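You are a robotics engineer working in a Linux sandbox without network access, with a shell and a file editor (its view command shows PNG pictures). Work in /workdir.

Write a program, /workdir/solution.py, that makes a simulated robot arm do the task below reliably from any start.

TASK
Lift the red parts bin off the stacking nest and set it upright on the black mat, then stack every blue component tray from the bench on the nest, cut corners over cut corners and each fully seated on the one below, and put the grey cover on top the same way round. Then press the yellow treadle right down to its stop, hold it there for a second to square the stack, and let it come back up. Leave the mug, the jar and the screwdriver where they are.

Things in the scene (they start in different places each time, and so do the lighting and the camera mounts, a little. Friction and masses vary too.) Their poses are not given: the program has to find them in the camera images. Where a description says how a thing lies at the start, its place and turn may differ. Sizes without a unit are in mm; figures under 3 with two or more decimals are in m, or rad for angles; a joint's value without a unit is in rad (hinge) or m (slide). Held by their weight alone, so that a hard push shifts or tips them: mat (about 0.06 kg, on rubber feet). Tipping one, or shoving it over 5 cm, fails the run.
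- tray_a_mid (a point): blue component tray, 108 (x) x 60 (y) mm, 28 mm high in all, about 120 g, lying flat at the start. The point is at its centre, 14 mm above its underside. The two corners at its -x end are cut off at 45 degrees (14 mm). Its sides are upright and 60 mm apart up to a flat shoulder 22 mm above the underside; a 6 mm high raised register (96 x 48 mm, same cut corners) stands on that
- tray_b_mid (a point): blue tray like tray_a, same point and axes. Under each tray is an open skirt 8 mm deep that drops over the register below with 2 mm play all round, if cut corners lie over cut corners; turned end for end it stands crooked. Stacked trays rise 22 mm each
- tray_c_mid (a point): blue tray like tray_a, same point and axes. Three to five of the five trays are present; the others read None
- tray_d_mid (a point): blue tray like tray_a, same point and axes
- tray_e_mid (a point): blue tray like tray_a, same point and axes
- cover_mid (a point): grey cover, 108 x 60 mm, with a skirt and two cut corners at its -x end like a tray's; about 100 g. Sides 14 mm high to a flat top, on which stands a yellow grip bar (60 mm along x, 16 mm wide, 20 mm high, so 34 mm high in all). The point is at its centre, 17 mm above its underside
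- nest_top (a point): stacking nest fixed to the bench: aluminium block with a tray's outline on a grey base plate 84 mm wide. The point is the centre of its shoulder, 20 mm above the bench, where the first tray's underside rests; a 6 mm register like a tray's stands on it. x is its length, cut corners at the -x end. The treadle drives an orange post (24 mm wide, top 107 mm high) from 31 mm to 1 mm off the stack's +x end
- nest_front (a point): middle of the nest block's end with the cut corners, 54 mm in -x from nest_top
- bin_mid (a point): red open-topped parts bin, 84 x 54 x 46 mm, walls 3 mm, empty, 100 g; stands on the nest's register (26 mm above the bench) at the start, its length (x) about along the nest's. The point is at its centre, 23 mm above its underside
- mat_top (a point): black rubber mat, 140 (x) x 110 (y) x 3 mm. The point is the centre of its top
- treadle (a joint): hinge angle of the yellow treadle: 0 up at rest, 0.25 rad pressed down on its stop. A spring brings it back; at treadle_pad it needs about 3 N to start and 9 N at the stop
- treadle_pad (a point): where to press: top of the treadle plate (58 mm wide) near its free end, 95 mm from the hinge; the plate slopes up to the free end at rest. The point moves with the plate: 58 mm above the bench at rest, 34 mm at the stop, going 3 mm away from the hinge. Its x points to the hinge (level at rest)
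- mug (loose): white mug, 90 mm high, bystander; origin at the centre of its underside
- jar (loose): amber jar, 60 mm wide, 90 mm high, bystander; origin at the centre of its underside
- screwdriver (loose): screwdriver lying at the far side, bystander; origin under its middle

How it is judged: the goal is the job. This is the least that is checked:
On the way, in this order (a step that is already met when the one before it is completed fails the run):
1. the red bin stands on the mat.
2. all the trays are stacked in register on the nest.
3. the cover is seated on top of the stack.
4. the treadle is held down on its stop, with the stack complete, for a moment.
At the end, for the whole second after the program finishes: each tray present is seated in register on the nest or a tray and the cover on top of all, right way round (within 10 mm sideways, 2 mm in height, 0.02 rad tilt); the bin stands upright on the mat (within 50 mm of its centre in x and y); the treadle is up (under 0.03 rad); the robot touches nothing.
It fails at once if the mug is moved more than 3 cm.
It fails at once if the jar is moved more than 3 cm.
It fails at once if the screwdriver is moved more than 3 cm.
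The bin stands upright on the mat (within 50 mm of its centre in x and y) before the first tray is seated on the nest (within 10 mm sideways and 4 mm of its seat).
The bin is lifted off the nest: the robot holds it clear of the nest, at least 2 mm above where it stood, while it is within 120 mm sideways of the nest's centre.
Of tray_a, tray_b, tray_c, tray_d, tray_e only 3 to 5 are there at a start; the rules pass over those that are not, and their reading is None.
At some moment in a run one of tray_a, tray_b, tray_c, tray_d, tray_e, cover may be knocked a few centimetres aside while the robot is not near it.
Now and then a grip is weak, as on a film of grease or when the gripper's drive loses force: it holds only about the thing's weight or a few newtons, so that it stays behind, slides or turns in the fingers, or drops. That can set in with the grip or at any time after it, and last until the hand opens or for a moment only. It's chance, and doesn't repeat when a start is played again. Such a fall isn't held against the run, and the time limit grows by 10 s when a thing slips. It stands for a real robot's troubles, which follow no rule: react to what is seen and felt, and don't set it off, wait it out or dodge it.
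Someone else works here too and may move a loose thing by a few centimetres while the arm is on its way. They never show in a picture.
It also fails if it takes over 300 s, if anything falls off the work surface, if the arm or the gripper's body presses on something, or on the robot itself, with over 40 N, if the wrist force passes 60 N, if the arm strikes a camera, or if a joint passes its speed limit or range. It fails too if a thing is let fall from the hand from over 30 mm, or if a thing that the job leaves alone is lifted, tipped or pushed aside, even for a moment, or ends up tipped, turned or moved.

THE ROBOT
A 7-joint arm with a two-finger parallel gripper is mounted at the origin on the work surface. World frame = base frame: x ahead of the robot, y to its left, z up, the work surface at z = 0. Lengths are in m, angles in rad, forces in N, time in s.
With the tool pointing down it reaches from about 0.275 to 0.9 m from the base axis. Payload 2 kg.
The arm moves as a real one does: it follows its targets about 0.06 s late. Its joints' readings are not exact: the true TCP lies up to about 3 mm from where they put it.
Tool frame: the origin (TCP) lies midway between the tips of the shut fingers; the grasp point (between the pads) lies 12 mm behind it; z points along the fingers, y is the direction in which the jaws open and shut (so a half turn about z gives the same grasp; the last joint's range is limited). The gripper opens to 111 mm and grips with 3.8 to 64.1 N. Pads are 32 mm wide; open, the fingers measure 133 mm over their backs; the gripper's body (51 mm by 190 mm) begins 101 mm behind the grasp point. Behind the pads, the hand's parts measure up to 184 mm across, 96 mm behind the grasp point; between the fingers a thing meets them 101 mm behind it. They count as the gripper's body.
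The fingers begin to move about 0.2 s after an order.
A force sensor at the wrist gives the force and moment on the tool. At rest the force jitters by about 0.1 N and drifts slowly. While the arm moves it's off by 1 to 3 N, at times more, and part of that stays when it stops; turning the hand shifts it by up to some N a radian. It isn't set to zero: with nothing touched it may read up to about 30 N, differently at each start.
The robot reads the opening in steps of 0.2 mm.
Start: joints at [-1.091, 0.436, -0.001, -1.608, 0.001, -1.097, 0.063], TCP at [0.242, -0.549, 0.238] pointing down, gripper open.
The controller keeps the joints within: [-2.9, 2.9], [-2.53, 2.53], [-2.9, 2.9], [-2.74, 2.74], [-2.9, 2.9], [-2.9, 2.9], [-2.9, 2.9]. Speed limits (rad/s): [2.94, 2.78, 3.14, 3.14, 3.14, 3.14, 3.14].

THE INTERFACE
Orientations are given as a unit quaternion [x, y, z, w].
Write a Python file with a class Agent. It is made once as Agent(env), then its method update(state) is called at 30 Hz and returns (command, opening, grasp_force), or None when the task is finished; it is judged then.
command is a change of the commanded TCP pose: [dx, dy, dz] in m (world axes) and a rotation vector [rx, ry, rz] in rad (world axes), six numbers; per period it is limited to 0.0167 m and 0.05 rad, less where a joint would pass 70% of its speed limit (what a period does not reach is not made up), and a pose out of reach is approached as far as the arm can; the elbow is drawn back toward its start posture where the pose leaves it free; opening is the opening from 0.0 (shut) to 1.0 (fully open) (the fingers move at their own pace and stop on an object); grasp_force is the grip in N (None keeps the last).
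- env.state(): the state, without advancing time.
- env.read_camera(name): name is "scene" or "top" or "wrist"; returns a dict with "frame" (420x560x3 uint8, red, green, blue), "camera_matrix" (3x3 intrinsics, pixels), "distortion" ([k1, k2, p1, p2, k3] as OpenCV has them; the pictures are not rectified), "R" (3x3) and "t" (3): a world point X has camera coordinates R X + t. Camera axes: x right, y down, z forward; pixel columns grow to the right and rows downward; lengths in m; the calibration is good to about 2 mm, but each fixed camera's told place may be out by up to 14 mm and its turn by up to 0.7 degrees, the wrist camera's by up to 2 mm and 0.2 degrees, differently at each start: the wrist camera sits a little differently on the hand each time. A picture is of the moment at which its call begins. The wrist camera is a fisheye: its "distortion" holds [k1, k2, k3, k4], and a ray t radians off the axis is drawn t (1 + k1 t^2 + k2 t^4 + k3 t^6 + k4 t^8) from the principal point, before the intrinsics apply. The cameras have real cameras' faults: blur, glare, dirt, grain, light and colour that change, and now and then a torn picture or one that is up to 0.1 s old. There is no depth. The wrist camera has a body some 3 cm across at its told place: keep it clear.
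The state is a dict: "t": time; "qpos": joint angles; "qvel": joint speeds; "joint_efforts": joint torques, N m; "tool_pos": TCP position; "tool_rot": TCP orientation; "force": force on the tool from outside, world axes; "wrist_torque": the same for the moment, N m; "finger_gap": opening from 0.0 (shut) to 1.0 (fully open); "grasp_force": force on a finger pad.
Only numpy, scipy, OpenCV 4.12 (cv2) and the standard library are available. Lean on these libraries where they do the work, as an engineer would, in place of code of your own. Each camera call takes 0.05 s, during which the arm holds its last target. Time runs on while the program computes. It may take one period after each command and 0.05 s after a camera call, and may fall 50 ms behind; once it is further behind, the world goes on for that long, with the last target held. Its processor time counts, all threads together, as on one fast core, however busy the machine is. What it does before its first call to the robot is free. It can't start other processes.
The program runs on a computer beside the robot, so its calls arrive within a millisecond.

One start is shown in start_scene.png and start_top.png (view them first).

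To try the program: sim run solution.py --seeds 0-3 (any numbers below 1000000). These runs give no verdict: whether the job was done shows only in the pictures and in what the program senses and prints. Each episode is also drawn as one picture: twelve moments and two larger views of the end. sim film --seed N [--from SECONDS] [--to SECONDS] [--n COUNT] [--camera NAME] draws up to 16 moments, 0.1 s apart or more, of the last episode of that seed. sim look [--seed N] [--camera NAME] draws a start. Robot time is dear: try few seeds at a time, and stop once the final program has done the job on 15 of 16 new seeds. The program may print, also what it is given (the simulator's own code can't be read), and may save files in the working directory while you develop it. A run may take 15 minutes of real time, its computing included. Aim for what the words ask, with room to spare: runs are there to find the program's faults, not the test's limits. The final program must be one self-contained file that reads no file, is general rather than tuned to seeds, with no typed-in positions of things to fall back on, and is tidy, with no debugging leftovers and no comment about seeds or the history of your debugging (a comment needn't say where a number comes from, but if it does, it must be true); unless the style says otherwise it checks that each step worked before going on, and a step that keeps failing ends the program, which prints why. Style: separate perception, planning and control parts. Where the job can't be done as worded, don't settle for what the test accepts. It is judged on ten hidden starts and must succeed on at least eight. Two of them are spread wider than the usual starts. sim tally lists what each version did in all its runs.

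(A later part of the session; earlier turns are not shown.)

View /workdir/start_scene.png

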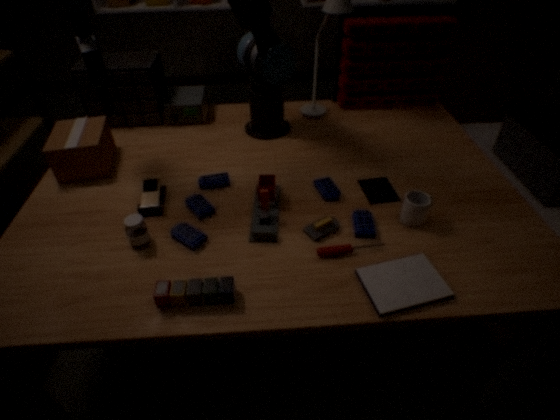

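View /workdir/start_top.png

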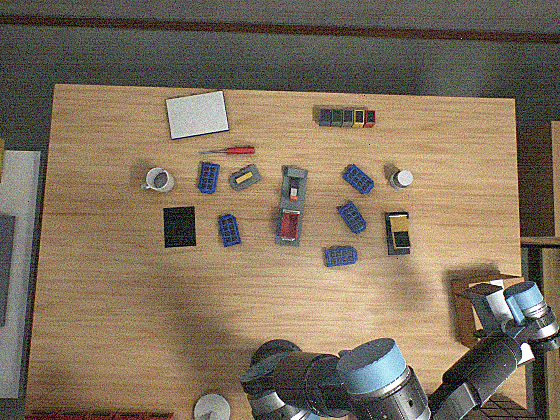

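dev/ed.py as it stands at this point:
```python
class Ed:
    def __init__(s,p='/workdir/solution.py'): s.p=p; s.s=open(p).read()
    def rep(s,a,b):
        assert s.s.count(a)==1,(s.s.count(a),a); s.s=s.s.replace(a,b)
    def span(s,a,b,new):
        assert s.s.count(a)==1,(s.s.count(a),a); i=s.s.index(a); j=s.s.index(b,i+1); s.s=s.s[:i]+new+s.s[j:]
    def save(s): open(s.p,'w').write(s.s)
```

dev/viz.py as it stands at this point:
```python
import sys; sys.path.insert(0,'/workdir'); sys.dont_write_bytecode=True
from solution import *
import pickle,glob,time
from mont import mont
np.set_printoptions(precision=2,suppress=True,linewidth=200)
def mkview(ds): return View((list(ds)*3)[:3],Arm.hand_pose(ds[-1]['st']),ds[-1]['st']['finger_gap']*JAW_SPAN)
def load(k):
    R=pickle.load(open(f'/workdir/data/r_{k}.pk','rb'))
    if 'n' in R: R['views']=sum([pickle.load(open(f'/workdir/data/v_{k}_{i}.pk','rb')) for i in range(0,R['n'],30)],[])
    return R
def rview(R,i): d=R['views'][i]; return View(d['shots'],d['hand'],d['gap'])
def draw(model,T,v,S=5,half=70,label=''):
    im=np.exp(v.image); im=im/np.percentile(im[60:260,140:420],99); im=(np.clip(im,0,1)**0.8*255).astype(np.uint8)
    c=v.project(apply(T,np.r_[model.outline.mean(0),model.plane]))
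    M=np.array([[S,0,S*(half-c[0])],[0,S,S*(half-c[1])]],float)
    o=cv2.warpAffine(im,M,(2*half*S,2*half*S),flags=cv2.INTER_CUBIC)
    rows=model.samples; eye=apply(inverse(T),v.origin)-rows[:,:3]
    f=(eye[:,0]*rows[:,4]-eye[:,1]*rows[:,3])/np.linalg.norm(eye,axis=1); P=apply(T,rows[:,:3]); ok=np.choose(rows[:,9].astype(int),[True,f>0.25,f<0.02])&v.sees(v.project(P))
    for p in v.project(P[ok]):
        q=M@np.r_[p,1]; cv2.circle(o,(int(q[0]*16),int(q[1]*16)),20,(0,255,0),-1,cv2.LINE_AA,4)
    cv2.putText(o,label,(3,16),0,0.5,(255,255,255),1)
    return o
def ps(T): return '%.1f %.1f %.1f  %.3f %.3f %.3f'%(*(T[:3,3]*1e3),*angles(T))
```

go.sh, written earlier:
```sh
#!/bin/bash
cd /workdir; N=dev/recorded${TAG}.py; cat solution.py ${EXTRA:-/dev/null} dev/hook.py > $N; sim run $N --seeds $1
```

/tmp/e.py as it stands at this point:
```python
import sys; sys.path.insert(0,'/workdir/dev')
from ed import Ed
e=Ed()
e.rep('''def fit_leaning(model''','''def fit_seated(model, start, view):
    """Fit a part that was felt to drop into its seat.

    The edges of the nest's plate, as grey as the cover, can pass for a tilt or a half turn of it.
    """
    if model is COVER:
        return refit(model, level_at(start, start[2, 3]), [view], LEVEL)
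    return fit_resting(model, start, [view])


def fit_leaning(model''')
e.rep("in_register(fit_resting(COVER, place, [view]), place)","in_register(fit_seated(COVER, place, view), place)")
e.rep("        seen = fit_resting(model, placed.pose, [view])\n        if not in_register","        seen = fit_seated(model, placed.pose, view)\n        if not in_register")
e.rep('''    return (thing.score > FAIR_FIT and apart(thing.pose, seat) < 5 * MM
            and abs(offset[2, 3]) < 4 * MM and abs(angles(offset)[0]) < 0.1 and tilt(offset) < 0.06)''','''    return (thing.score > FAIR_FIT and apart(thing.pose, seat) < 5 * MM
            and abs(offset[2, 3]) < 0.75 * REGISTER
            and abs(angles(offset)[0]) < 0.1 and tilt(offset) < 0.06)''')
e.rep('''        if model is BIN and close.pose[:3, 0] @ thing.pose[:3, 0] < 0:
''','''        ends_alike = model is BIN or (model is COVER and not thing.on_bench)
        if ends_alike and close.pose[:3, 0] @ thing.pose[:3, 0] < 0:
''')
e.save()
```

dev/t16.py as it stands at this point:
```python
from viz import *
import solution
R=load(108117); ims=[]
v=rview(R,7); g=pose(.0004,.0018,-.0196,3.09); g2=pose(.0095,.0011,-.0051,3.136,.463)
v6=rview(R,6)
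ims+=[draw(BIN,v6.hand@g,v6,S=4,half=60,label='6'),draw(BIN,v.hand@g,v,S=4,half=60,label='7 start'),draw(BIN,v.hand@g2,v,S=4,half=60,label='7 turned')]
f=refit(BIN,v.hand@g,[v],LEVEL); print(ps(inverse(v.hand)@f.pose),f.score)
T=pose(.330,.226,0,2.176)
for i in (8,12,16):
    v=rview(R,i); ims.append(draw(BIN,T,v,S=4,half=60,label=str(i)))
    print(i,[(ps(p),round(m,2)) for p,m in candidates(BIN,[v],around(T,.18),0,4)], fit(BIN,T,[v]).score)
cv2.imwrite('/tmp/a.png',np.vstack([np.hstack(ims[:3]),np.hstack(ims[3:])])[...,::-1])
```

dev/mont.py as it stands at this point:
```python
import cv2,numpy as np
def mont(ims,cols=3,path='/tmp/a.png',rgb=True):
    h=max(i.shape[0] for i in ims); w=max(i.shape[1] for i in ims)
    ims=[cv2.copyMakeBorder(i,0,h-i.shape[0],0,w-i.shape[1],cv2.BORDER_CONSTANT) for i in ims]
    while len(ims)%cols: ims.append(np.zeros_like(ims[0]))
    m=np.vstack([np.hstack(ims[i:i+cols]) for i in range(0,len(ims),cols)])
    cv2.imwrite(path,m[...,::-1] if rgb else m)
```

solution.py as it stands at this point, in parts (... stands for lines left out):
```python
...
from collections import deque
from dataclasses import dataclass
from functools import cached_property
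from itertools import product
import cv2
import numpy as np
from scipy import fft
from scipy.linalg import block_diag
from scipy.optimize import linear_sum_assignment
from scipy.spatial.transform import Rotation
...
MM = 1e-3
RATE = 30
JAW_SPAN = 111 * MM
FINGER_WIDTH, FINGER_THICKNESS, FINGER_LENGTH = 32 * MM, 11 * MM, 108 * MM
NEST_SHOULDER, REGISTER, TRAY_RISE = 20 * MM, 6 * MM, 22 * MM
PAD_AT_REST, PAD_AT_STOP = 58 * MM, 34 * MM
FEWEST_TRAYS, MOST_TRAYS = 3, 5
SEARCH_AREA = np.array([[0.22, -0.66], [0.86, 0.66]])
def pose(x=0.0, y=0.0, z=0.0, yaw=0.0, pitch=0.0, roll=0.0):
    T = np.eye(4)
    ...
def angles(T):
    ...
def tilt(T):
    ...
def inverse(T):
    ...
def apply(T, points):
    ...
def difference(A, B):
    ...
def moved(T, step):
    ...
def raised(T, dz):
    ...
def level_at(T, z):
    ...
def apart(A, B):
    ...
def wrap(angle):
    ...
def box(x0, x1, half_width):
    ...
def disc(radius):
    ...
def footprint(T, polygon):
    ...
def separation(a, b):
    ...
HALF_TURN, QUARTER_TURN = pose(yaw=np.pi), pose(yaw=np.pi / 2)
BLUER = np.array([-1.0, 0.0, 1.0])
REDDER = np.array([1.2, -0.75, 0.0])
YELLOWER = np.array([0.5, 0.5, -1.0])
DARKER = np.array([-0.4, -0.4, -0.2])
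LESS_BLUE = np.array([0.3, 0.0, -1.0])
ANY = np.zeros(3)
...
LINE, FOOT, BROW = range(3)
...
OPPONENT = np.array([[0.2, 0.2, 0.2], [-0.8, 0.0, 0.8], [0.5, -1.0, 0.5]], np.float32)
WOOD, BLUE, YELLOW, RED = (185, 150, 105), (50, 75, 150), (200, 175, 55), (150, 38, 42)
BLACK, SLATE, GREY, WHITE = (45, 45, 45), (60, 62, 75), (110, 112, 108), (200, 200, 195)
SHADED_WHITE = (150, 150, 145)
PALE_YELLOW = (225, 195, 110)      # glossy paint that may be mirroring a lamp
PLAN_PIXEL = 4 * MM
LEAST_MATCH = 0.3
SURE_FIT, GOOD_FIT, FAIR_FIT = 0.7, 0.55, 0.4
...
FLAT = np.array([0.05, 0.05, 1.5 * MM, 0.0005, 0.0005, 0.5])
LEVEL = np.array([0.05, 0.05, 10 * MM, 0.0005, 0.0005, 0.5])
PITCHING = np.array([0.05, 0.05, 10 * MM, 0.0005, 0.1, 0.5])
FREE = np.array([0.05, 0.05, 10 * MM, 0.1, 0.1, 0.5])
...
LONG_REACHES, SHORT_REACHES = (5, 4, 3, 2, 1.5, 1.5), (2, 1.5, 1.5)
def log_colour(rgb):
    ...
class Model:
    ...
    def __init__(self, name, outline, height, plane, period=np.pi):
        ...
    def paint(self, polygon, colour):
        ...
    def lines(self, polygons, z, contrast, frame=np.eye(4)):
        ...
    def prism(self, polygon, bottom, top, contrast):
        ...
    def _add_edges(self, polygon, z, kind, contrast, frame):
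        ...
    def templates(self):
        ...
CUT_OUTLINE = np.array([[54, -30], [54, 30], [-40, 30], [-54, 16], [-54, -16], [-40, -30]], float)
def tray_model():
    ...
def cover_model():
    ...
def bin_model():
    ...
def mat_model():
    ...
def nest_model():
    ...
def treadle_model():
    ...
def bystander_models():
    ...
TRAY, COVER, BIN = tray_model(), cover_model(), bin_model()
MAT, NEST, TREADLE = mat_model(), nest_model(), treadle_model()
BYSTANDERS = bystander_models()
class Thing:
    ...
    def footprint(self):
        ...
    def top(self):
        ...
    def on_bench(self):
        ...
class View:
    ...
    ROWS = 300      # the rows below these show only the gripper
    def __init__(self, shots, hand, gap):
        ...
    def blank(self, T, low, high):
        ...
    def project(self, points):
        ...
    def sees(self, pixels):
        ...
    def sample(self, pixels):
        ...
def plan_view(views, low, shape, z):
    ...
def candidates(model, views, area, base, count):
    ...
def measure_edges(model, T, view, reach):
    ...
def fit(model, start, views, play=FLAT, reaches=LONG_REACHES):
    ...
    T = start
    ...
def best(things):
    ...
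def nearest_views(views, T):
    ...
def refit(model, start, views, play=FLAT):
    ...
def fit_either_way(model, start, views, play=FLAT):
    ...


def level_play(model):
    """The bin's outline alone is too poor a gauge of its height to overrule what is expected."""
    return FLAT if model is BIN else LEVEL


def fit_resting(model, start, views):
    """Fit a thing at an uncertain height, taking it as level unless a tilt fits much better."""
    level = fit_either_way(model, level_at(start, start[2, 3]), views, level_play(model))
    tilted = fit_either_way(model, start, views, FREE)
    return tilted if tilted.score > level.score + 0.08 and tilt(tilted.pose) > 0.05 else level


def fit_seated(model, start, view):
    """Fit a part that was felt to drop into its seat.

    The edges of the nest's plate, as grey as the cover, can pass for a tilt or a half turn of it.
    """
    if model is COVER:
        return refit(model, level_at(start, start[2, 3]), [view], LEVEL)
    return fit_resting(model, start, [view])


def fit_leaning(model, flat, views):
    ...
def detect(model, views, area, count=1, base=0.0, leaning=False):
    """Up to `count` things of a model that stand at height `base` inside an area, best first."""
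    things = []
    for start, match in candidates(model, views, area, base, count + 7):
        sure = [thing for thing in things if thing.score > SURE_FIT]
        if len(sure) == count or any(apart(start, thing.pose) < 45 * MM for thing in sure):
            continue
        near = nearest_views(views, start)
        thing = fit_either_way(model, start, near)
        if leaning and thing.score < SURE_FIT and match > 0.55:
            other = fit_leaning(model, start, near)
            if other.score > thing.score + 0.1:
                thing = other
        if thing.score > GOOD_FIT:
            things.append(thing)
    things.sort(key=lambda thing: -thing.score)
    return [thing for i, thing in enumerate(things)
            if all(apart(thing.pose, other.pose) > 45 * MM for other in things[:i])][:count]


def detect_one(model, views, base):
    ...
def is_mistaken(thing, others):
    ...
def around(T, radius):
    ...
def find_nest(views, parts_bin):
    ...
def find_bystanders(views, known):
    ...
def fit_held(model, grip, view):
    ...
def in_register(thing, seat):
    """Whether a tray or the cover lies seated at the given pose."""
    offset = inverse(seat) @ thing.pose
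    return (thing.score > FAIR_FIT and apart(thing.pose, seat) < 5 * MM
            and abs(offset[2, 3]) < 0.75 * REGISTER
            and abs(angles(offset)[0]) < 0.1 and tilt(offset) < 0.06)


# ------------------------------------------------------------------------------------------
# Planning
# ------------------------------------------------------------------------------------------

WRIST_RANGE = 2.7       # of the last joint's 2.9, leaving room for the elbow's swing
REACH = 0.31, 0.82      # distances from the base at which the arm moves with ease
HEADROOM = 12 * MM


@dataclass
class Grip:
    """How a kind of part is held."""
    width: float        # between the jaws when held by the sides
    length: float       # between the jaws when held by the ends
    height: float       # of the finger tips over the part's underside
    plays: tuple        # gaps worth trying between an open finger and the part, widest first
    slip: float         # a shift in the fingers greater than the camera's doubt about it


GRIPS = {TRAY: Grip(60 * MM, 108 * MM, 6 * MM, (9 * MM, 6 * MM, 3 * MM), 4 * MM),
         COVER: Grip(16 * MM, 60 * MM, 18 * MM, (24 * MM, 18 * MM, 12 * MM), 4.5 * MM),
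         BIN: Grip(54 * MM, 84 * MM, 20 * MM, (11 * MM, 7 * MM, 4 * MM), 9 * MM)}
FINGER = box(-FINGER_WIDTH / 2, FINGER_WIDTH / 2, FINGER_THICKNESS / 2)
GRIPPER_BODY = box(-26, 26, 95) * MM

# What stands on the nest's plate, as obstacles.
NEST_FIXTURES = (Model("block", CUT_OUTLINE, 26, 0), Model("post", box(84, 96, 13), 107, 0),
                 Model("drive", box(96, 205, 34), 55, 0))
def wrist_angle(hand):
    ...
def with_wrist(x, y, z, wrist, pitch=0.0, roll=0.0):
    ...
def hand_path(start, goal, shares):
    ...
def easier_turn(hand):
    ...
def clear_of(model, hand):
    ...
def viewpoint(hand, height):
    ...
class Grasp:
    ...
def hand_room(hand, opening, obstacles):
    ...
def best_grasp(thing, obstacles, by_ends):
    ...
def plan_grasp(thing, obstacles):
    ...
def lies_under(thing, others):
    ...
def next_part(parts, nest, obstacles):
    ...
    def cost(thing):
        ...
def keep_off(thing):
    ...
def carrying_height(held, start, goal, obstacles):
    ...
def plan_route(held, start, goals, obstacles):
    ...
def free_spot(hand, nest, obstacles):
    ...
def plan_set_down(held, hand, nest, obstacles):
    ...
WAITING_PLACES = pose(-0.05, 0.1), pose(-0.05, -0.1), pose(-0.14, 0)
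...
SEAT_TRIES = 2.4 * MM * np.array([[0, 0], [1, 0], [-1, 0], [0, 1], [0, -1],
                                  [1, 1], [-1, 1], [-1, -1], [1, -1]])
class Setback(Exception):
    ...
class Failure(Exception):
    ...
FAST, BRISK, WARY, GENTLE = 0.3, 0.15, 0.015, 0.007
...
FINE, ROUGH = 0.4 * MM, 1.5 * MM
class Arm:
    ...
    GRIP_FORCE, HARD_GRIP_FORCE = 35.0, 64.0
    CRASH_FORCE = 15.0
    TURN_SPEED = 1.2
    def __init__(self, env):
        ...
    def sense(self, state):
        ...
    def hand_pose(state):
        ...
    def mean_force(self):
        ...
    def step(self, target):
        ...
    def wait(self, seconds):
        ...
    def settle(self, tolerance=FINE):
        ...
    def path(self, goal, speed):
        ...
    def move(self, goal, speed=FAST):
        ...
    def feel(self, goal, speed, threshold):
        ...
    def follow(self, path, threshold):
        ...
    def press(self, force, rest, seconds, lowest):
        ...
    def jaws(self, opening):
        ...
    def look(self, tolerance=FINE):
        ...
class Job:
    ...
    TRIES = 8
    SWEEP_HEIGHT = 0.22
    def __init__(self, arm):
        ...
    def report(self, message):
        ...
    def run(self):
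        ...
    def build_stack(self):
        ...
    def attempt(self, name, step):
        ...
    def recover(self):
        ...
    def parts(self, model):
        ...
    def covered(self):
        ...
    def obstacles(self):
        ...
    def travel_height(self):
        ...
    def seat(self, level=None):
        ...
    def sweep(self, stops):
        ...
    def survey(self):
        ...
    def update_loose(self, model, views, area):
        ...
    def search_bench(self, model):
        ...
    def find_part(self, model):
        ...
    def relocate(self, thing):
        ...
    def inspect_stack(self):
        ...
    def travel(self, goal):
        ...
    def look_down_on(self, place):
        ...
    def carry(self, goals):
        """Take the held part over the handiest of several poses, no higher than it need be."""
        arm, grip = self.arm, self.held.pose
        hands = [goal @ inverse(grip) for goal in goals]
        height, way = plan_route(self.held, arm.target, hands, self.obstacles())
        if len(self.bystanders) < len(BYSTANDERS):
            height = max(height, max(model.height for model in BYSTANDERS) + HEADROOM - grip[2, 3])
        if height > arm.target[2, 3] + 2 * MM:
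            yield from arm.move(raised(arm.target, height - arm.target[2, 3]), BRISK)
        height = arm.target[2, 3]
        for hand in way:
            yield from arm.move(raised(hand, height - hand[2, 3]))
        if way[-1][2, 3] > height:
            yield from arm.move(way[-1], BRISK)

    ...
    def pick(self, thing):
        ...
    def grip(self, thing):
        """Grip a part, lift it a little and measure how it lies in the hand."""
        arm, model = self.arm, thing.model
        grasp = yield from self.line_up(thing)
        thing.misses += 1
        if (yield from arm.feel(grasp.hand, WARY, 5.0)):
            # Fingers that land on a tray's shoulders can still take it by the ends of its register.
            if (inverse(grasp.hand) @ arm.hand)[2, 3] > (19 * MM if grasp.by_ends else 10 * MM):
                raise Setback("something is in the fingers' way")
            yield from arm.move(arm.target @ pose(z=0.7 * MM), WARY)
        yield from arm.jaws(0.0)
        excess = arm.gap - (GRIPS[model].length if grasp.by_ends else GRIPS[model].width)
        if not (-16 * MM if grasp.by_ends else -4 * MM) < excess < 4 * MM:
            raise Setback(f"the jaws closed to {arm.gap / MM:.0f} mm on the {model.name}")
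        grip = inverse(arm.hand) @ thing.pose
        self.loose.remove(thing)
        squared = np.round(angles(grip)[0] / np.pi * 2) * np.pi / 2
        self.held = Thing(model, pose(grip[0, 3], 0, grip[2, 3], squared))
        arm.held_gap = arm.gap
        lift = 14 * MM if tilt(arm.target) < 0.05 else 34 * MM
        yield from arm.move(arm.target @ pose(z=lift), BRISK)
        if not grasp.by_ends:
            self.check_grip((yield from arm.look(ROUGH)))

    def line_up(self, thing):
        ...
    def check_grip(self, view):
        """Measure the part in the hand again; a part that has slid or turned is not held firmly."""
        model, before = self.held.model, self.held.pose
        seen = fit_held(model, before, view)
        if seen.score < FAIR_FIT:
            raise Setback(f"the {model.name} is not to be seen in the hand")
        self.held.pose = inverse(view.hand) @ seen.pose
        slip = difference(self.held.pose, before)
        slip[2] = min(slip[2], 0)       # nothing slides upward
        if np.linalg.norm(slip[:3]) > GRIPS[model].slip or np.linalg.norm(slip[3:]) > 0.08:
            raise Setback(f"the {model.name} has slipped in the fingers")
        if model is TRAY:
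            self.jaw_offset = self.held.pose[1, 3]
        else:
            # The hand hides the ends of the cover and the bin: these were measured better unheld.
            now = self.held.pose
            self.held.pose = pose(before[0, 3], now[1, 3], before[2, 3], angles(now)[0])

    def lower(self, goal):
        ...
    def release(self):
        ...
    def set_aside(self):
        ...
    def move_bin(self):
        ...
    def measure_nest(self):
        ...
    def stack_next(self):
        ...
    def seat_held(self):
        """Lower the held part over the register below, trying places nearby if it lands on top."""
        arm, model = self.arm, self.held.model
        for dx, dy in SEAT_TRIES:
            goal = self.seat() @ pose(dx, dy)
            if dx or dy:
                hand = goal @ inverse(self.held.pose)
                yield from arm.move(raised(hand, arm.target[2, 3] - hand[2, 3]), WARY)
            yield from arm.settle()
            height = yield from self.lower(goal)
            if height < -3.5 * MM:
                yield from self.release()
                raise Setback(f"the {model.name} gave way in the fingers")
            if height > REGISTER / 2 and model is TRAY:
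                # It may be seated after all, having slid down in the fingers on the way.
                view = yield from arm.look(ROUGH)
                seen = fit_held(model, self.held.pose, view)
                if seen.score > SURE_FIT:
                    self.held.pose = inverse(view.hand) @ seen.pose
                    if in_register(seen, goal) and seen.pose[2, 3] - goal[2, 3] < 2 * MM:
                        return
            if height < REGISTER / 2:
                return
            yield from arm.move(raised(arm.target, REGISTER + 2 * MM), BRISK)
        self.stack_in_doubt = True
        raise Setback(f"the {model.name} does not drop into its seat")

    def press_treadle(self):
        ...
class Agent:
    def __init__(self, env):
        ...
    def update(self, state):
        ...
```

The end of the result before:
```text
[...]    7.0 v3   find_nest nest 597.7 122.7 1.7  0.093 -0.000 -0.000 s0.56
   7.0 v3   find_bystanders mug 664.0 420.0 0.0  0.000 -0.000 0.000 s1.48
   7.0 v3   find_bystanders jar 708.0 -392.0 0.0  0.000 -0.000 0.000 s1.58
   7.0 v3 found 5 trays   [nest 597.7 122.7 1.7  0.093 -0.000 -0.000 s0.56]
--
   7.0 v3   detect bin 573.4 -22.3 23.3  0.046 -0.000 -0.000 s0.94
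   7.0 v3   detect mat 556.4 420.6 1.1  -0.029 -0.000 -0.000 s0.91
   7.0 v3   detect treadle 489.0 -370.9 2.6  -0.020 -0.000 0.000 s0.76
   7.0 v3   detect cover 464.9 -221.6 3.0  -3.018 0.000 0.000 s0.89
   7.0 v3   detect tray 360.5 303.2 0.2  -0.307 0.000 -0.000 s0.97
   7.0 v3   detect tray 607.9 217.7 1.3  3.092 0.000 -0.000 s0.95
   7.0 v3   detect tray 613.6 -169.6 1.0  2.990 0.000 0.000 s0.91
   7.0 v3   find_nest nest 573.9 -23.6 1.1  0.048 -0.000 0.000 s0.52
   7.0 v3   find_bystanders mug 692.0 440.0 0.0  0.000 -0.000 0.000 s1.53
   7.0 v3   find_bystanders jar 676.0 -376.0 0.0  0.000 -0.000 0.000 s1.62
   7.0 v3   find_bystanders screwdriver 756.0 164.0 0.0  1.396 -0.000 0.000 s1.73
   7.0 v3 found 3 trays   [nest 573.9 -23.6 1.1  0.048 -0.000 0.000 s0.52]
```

```bash
cd /workdir/dev && cat > /tmp/e.py <<'E'
import sys; sys.path.insert(0,'/workdir/dev')
from ed import Ed
e=Ed()
e.rep('''    slip: float         # a shift in the fingers greater than the camera's doubt about it
''','''    slip: float         # a shift in the fingers greater than the camera's doubt about it
    turn: float         # likewise a turn
''')
e.rep("(9 * MM, 6 * MM, 3 * MM), 4 * MM)","(9 * MM, 6 * MM, 3 * MM), 4 * MM, 0.08)")
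e.rep("12 * MM), 4.5 * MM)","12 * MM), 5 * MM, 0.14)")
e.rep("(11 * MM, 7 * MM, 4 * MM), 9 * MM)","(11 * MM, 7 * MM, 4 * MM), 9 * MM, 0.14)")
e.rep('''        if np.linalg.norm(slip[:3]) > GRIPS[model].slip or np.linalg.norm(slip[3:]) > 0.08:
''','''        grip = GRIPS[model]
        if np.linalg.norm(slip[:3]) > grip.slip or np.linalg.norm(slip[3:]) > grip.turn:
''')
e.rep("pose(grip[0, 3], 0, grip[2, 3], squared)","pose(grip[0, 3], self.jaw_offset, grip[2, 3], squared)")
e.rep('''            if height > REGISTER / 2 and model is TRAY:
''','''            if height < 0.65 * REGISTER:
                return
            if model is TRAY:
''')
e.rep('''            if height < REGISTER / 2:
                return
''','')
e.rep('''        if len(self.bystanders) < len(BYSTANDERS):
            height = max(height, max(model.height for model in BYSTANDERS) + HEADROOM - grip[2, 3])
''','''        for unseen in set(BYSTANDERS) - {thing.model for thing in self.bystanders}:
            height = max(height, unseen.height + HEADROOM - grip[2, 3])
''')
e.save()
E
python3 /tmp/e.py; cd ..; sed -n '/def seat_held/,/def press_treadle/p' solution.py; awk 'length>100{print FNR": "$0}' solution.py; python3 -B -c "import solution"; md5sum solution.py; sim run solution.py --seeds 200-203
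```

```text
    def seat_held(self):
        """Lower the held part over the register below, trying places nearby if it lands on top."""
        arm, model = self.arm, self.held.model
        for dx, dy in SEAT_TRIES:
            goal = self.seat() @ pose(dx, dy)
            if dx or dy:
                hand = goal @ inverse(self.held.pose)
                yield from arm.move(raised(hand, arm.target[2, 3] - hand[2, 3]), WARY)
            yield from arm.settle()
            height = yield from self.lower(goal)
            if height < -3.5 * MM:
                yield from self.release()
                raise Setback(f"the {model.name} gave way in the fingers")
            if height < 0.65 * REGISTER:
                return
            if model is TRAY:
                # It may be seated after all, having slid down in the fingers on the way.
                view = yield from arm.look(ROUGH)
                seen = fit_held(model, self.held.pose, view)
                if seen.score > SURE_FIT:
                    self.held.pose = inverse(view.hand) @ seen.pose
                    if in_register(seen, goal) and seen.pose[2, 3] - goal[2, 3] < 2 * MM:
                        return
            yield from arm.move(raised(arm.target, REGISTER + 2 * MM), BRISK)
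        self.stack_in_doubt = True
        raise Setback(f"the {model.name} does not drop into its seat")

    def press_treadle(self):
af8b58a5327dc766c33aa7bfe0c51651  solution.py
seed 200: ran (149.27 s, 2.46 s of it while the program computed)
  peaks (forces smoothed over 0.04 s; joint_speed as a share of its limit): {'wrist_N': 19.44, 'joint_speed': 0.38}
  printed:
       7.0 s  found 3 trays
      13.6 s  could not move the bin to the mat: the bin has moved
      34.3 s  the bin stands on the mat
      61.3 s  tray seated at level 1
      80.3 s  tray seated at level 2
     102.6 s  tray seated at level 3
     131.0 s  cover seated at level 4
     145.3 s  treadle held on its stop with 18 N
     147.8 s  done
seed 201: ran (139.85 s, 2.43 s of it while the program computed)
  peaks (forces smoothed over 0.04 s; joint_speed as a share of its limit): {'wrist_N': 19.34, 'joint_speed': 0.32}; upsets: ['tray_e knocked at 11.5 s']
  printed:
       7.0 s  found 3 trays
      30.1 s  the bin stands on the mat
      55.4 s  tray seated at level 1
      76.9 s  tray seated at level 2
      95.2 s  tray seated at level 3
     122.1 s  cover seated at level 4
     136.2 s  treadle held on its stop with 18 N
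     138.4 s  done
seed 202: ran (174.1 s, 2.3 s of it while the program computed)
  peaks (forces smoothed over 0.04 s; joint_speed as a share of its limit): {'wrist_N': 21.16, 'joint_speed': 0.32}; upsets: ['tray_b knocked at 36.0 s']
  printed:
       7.0 s  found 5 trays
      28.8 s  the bin stands on the mat
      52.0 s  tray seated at level 1
      72.2 s  tray seated at level 2
      94.3 s  tray seated at level 3
     116.7 s  tray seated at level 4
     136.9 s  tray seated at level 5
     156.3 s  cover seated at level 6
     170.5 s  treadle held on its stop with 17 N
     172.7 s  done
seed 203: ran (153.46 s, 2.39 s of it while the program computed)
  peaks (forces smoothed over 0.04 s; joint_speed as a share of its limit): {'wrist_N': 19.33, 'joint_speed': 0.35}; upsets: ['cover knocked at 15.7 s', 'mat was moved 23 mm at 19.2 s']
  printed:
       7.0 s  found 3 trays
      28.5 s  the bin stands on the mat
      52.1 s  tray seated at level 1
      71.4 s  tray seated at level 2
     107.7 s  tray seated at level 3
     136.0 s  cover seated at level 4
     149.9 s  treadle held on its stop with 18 N
     152.0 s  done
seed 200 drawn, picture: /workdir/pics/film_33_200.png
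seed 201 drawn, picture: /workdir/pics/film_33_201.png
seed 202 drawn, picture: /workdir/pics/film_33_202.png
seed 203 drawn, picture: /workdir/pics/film_33_203.png
4 run
```

View /workdir/pics/film_33_200.png

```bash
cd /workdir && cat > dev/ends_sheet.py <<'E'
import sys,glob,cv2,numpy as np
rows=[]
for s in sys.argv[1:]:
    p=sorted(glob.glob(f'/workdir/pics/film_*_{s}.png'),key=lambda p:int(p.split('_')[1]))[-1]; im=cv2.imread(p)
    a=cv2.resize(im[450+55:450+185,900+40:900+260],(762,450),interpolation=cv2.INTER_CUBIC)
    r=np.hstack([a,im[675:1125,:600][:,100:500],im[675:1125,600:][:,80:520]]); cv2.putText(r,s,(5,40),0,1,(0,255,0),2); rows.append(r)
cv2.imwrite('/tmp/a.png',np.vstack(rows))
E
python3 dev/ends_sheet.py 200 201 202 203
```

View /tmp/a.png

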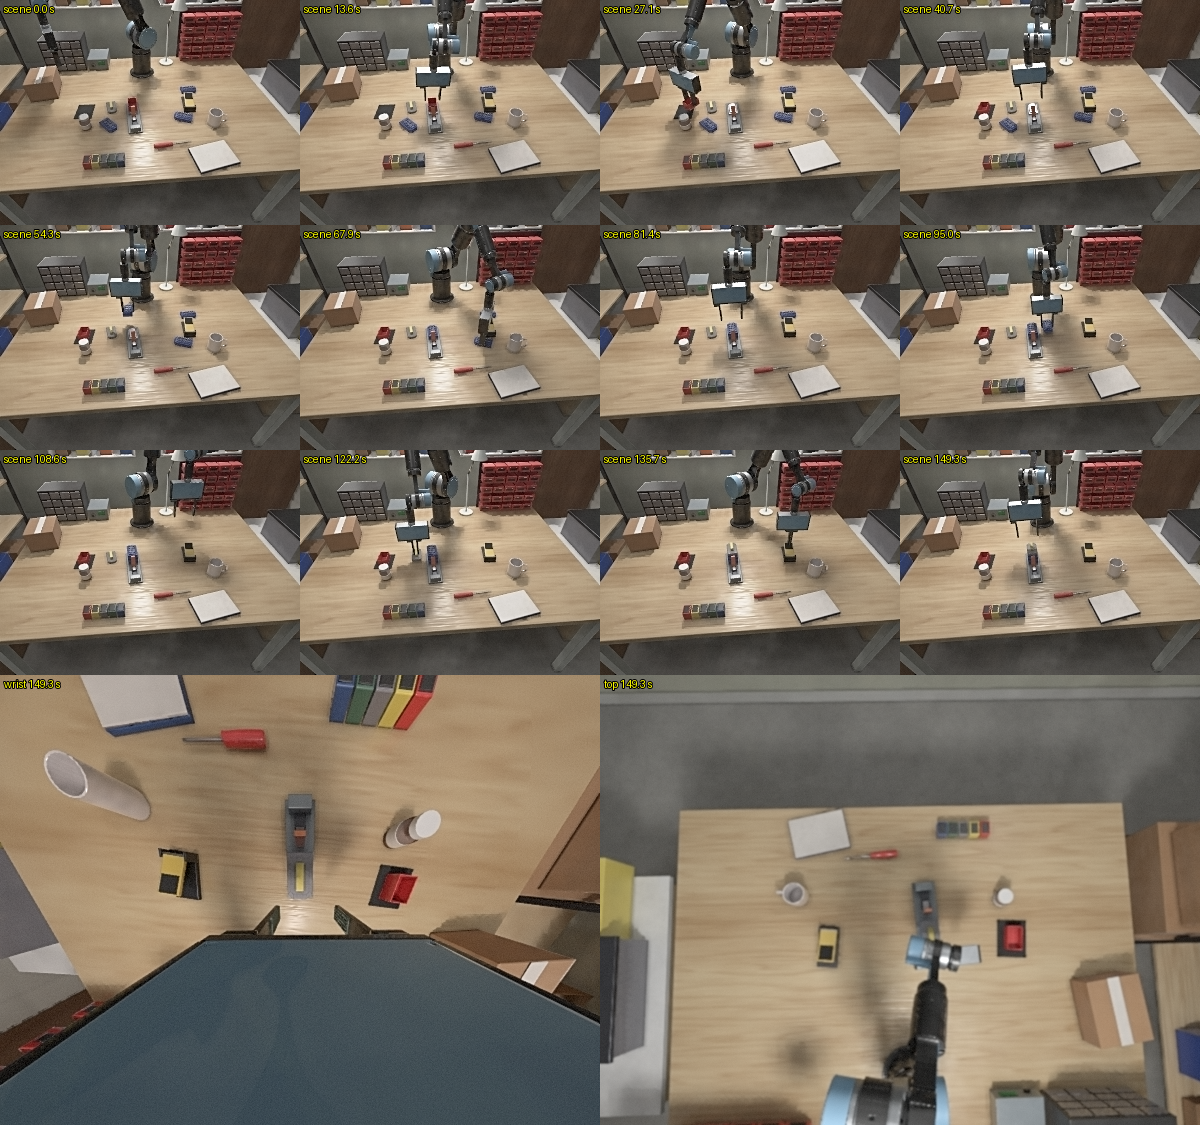

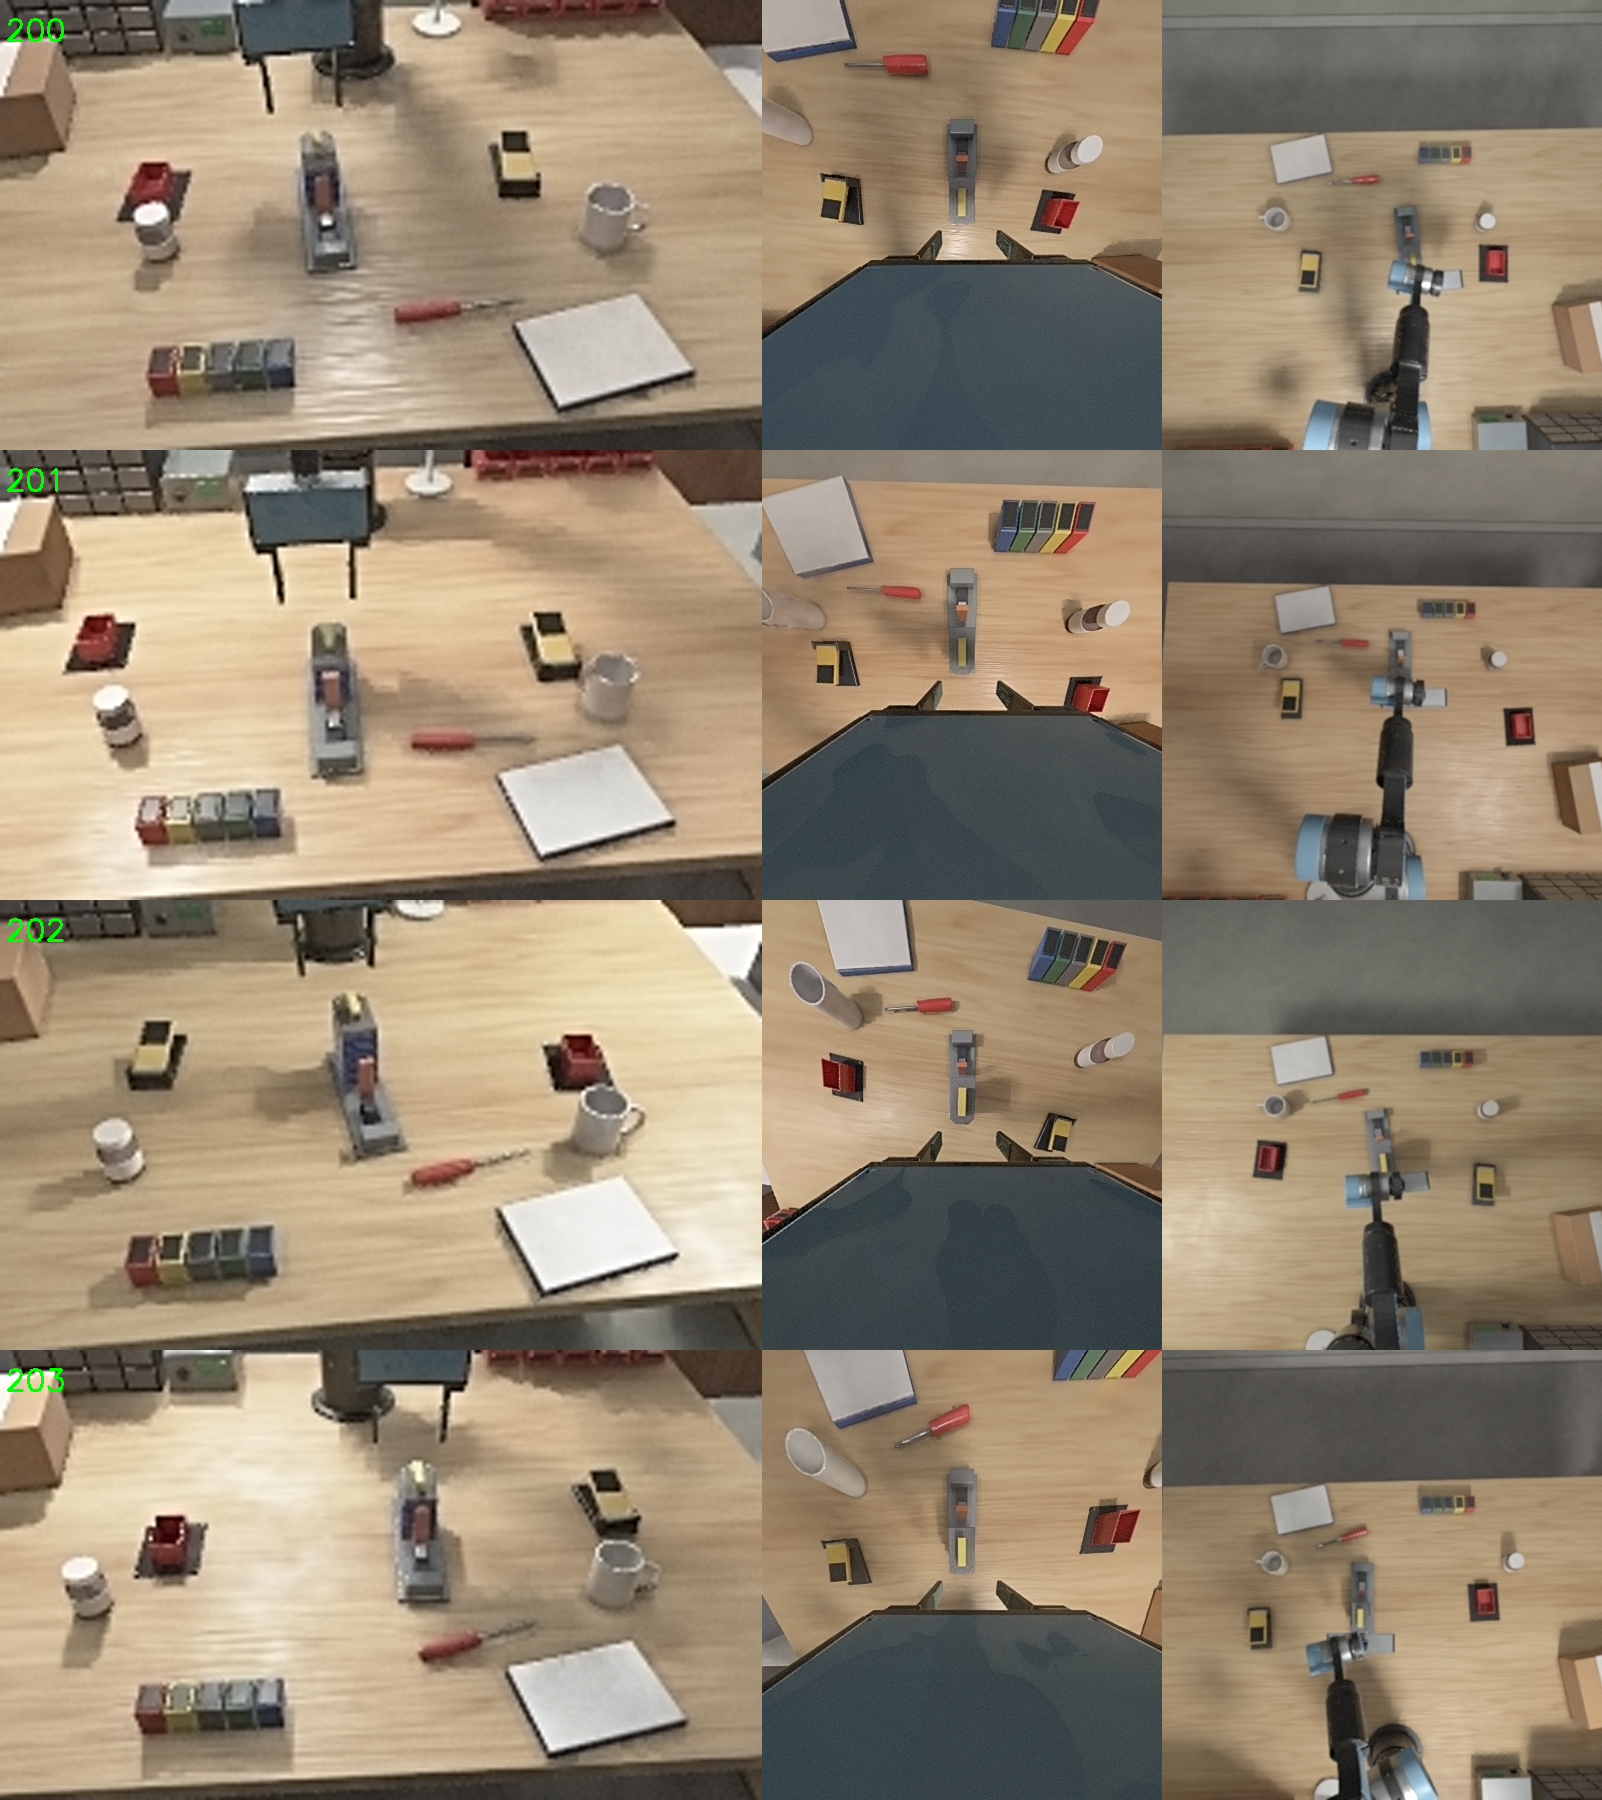

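```bash
cd /workdir && cat > dev/short.py <<'E'


_A0 = Agent
class Agent(_A0):
    def update(self, state):
        return None if state['t'] > 14.5 else super().update(state)
E
TAG=_s EXTRA=dev/short.py dev/go.sh 200; cd dev; cat > t21.py <<'E'
from viz import *
ims=[]
for p in sorted(glob.glob('../data/r_*.txt'),key=lambda p:__import__('os').path.getmtime(p))[::-1]:
    k=p.split('_')[1][:-4]; R=load(k)
    T=[f for f in R['fits'] if f[1]=='bin' and f[0]==4][-1][2]; v=rview(R,5)
    f=fit_either_way(BIN,T,[v],FLAT); d=difference(f.pose,T); print(k,'%.2f'%f.score,d[:3]*1e3,'%.3f'%d[5])
    if len(ims)<3: ims+=[draw(BIN,T,rview(R,4),S=4,half=60),draw(BIN,T,v,S=4,half=60),draw(BIN,f.pose,v,S=4,half=60)]
cv2.imwrite('/tmp/a.png',np.hstack(ims)[...,::-1])
E
python3 t21.py
```

View /tmp/a.png

```text
seed 200: ran (15.82 s, 1.42 s of it while the program computed)
  peaks (forces smoothed over 0.04 s; joint_speed as a share of its limit): {'wrist_N': 1.05, 'joint_speed': 0.22}
  printed:
       7.0 s  found 3 trays
      13.7 s  could not move the bin to the mat: the bin has moved
    record 66149
seed 200 drawn, picture: /workdir/pics/film_34_200.png
1 run
66149 0.49 [ 0.66  1.68 -4.57] -0.040
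108117 0.91 [ 0.04 -0.13 -0.89] -0.002
44837 0.89 [ 0.05 -0.49  1.03] 0.001
20787 0.87 [ 0.25  0.33 -1.  ] -0.004
24928 0.82 [-0.8 -0.1 -0.2] 0.006
125292 0.95 [-1.06 -0.16  0.19] -0.002
110412 0.83 [-0.72 -0.46 -2.  ] 0.003
45093 0.93 [-0.04 -0.12 -0.61] 0.001
24374 0.93 [-0.39 -0.23  0.53] -0.005
28939 0.83 [-0.5  -0.46 -0.86] 0.014
23192 0.88 [-0.22 -0.28 -0.21] 0.005
```

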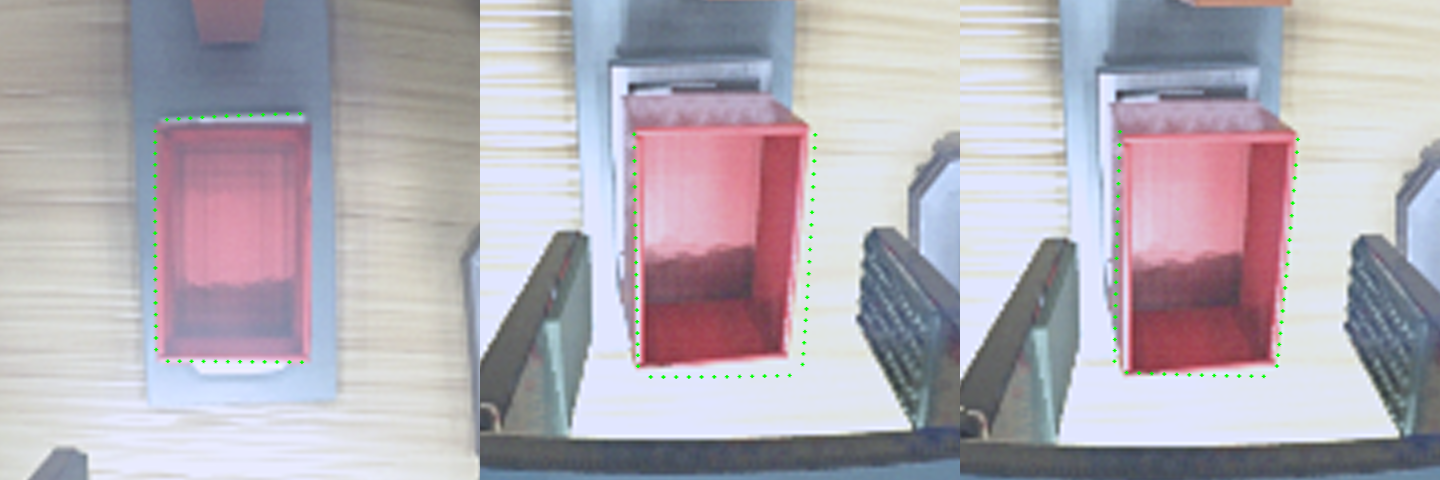

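```bash
cd /workdir && cat data/r_66149.txt; cd dev; cat > t22.py <<'E'
from viz import *
R=load(66149); v=rview(R,4); v5=rview(R,5)
S=[f for f in R['fits'] if f[1]=='bin'][0][2]
for n,st in (('survey',S),('z26',level_at(S,.026))):
  for pl in (FLAT,FREE):
    f=fit_either_way(BIN,st,[v],pl); print(n,ps(f.pose),'%.2f'%f.score, '| close', '%.2f'%fit_either_way(BIN,f.pose,[v5],FLAT).score)
E
python3 t22.py; grep -h -m2 " bin " ../data/r_*.txt
```

```text
   7.0 v3   detect bin 488.9 -79.9 24.9  0.051 -0.000 -0.000 s0.87
   7.0 v3   detect mat 472.9 -390.1 1.1  -0.045 -0.000 0.000 s0.84
   7.0 v3   detect treadle 426.5 291.4 -2.0  -0.075 0.000 0.000 s0.78
   7.0 v3   detect cover 452.4 -220.3 2.9  -2.951 0.000 0.000 s0.81
   7.0 v3   detect tray 588.5 228.4 0.5  1.183 -0.000 -0.000 s0.95
   7.0 v3   detect tray 303.4 322.6 -0.5  -1.534 -0.000 0.000 s0.88
   7.0 v3   detect tray 621.6 -221.9 2.6  -2.403 -0.000 0.000 s0.82
   7.0 v3   find_nest nest 488.0 -81.3 0.8  0.083 -0.000 0.000 s0.66
   7.0 v3   find_bystanders mug 648.0 400.0 0.0  0.000 -0.000 0.000 s1.54
   7.0 v3   find_bystanders jar 620.0 -352.0 0.0  0.000 -0.000 0.000 s1.54
   7.0 v3   find_bystanders screwdriver 800.0 80.0 0.0  -1.571 -0.000 0.000 s1.61
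   7.0 v3 found 3 trays   [nest 488.0 -81.3 0.8  0.083 -0.000 0.000 s0.66]
  10.9 v4   fit_resting bin 485.9 -86.8 33.3  0.057 0.100 -0.160 s0.93
  13.7 v5 could not move the bin to the mat: the bin has moved   [nest 488.0 -81.3 0.8  0.083 -0.000 0.000 s0.66]
survey 485.3 -79.6 26.2  0.050 0.000 -0.000 0.83 | close 0.80
survey 485.9 -86.8 33.3  0.057 0.100 -0.160 0.93 | close 0.49
z26 485.3 -79.6 27.0  0.050 0.000 -0.000 0.83 | close 0.80
z26 484.8 -84.5 32.6  -3.078 -0.125 0.097 0.93 | close 0.57
   7.0 v3   detect bin 573.0 57.0 26.3  -0.088 -0.000 0.000 s0.62
  11.3 v4   fit_resting bin 570.9 58.5 26.0  -0.091 -0.000 -0.000 s0.99
   7.0 v3   detect bin 597.7 123.1 24.2  0.158 0.000 0.000 s0.90
   9.7 v4   fit_resting bin 597.1 122.8 26.0  0.154 -0.000 0.000 s0.98
   7.0 v3   detect bin 573.4 -22.3 23.3  0.046 -0.000 -0.000 s0.94
  10.1 v4   fit_resting bin 571.3 -20.9 25.1  0.051 -0.000 -0.000 s0.96
   7.0 v3   detect bin 493.0 -63.2 25.8  0.003 -0.000 -0.000 s0.86
  11.8 v4   fit_resting bin 491.9 -62.5 26.3  0.005 0.000 -0.000 s0.93
   7.0 v3   detect bin 510.3 -18.2 24.6  3.023 0.000 0.000 s0.77
  10.3 v4   fit_resting bin 509.8 -18.2 24.1  3.029 0.000 -0.000 s0.93
   7.0 v3   detect bin 497.4 -60.1 23.4  2.995 0.000 0.000 s0.92
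  10.6 v4   fit_resting bin 496.5 -58.9 23.4  3.000 0.000 -0.000 s0.89
   7.0 v3   detect bin 503.3 -111.0 23.6  0.015 0.000 0.000 s0.88
  11.2 v4   fit_resting bin 504.2 -110.5 23.0  0.017 -0.000 -0.000 s0.90
   7.0 v3   detect bin 548.1 -12.5 26.7  0.114 -0.000 -0.000 s0.71
  10.4 v4   fit_resting bin 547.8 -12.0 27.7  0.116 -0.000 -0.000 s0.98
   7.0 v3   detect bin 509.3 86.6 25.0  0.019 0.000 0.000 s0.71
  11.3 v4   fit_resting bin 507.7 87.2 25.5  0.013 -0.000 -0.000 s0.82
   7.0 v3   detect bin 584.9 42.5 24.1  0.009 -0.000 -0.000 s0.84
  10.4 v4   fit_resting bin 582.0 41.9 27.2  0.001 0.000 -0.000 s0.96
   7.0 v3   detect bin 488.9 -79.9 24.9  0.051 -0.000 -0.000 s0.87
  10.9 v4   fit_resting bin 485.9 -86.8 33.3  0.057 0.100 -0.160 s0.93
```

```bash
cd /workdir/dev && cat > /tmp/e.py <<'E'
import sys; sys.path.insert(0,'/workdir/dev')
from ed import Ed
e=Ed()
e.span('def fit_resting(','def fit_seated(','''def flat_or_tilted(flat, tilted):
    """Prefer the flat fit, most of all for things with few edges, which some tilt always suits."""
    margin = 0.08 if flat.model is TRAY else 0.22
    return tilted if tilted.score > flat.score + margin and tilt(tilted.pose) > 0.05 else flat


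def fit_resting(model, start, views):
    """Fit a thing at an uncertain height, taking it as level unless a tilt fits much better."""
    level = fit_either_way(model, level_at(start, start[2, 3]), views, level_play(model))
    return flat_or_tilted(level, fit_either_way(model, start, views, FREE))


''')
e.rep('''            other = fit_leaning(model, start, near)
            if other.score > thing.score + 0.1:
                thing = other
''','''            other = fit_leaning(model, start, near)
            if other.score > thing.score + max(tilt_margin(model), 0.1):
                thing = other
''')
e.span('def flat_or_tilted(','def fit_seated(','''def tilt_margin(model):
    """How much better a tilted fit must be. A thing with few edges always fits some tilt well."""
    return 0.09 if model is TRAY else 0.22


def fit_resting(model, start, views):
    """Fit a thing at an uncertain height, taking it as level unless a tilt fits much better."""
    level = fit_either_way(model, level_at(start, start[2, 3]), views, level_play(model))
    tilted = fit_either_way(model, start, views, FREE)
    better = tilted.score > level.score + tilt_margin(model)
    return tilted if better and tilt(tilted.pose) > 0.05 else level


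''')
e.rep("max(tilt_margin(model), 0.1)","tilt_margin(model)")
e.save()
E
python3 /tmp/e.py; cat > t23.py <<'E'
from viz import *
R=load(66149); S=[f for f in R['fits'] if f[1]=='bin'][0][2]; f=fit_resting(BIN,S,[rview(R,4)]); print(ps(f.pose),f.score)
for k,i,z in ((108117,36,.088),(108117,37,.088),(108117,47,.088),(125292,41,.09),(125292,42,.09),(45093,49,.09),(45093,50,.09)):
    R=load(k); v=rview(R,i); T=[f for f in R['fits'] if f[1]=='cover' and f[0]==i][0][2]
    d=detect(COVER,[v],around(T,.06),1,z,leaning=True); print(k,i,[(ps(x.pose),round(x.score,2)) for x in d],[(ps(y.pose),round(y.score,2)) for y in [fit_resting(COVER,x.pose,[v]) for x in d]])
    P=pose(*T[:2,3],z,(angles(T)[0]+1.57)%np.pi-1.57); s=fit_seated(COVER,P,v); print('   seated',ps(s.pose),'%.2f'%s.score,in_register(s,P))
E
python3 t23.py; cd ..;  awk 'length>100{print FNR": "$0}' solution.py; md5sum solution.py
```

```text
485.3 -79.6 26.2  0.050 0.000 -0.000 0.8276262190999845
108117 36 [('573.9 59.7 88.0  -0.063 -0.000 -0.000', 0.65)] [('573.8 59.7 87.8  -0.063 -0.000 -0.000', 0.64)]
   seated 573.8 59.7 87.8  -0.063 -0.000 -0.000 0.64 True
108117 37 [('573.9 59.8 88.0  -0.063 -0.000 -0.000', 0.69)] [('573.9 59.8 87.7  -0.063 -0.000 -0.000', 0.68)]
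   seated 573.9 59.8 87.7  -0.063 -0.000 -0.000 0.68 True
108117 47 [('574.4 59.6 88.0  -0.062 -0.000 -0.000', 0.66)] [('574.4 59.6 87.9  -0.062 -0.000 -0.000', 0.66)]
   seated 574.4 59.6 87.9  -0.062 -0.000 -0.000 0.66 True
125292 41 [('575.8 -22.8 92.3  0.052 -0.035 0.056', 0.84)] [('575.8 -22.8 92.3  0.052 -0.034 0.056', 0.84)]
   seated 575.1 -23.8 89.8  0.058 -0.000 0.000 0.61 True
125292 42 [('576.4 -22.5 94.8  -3.092 0.045 -0.072', 0.83)] [('576.4 -22.5 94.8  -3.092 0.045 -0.072', 0.83)]
   seated 575.4 -23.6 91.5  0.055 -0.000 0.000 0.59 True
45093 49 [('580.3 40.4 89.3  0.070 -0.000 0.000', 0.67)] [('580.2 40.4 88.1  0.070 -0.000 0.000', 0.65)]
   seated 580.2 40.4 88.1  0.070 -0.000 0.000 0.65 True
45093 50 [('580.6 40.4 89.9  0.073 -0.000 0.000', 0.7)] [('580.5 40.4 89.2  0.073 -0.000 0.000', 0.68)]
   seated 580.5 40.4 89.2  0.073 -0.000 0.000 0.68 True
4b32eb9ca42479e44b746298570b23ea  solution.py
```

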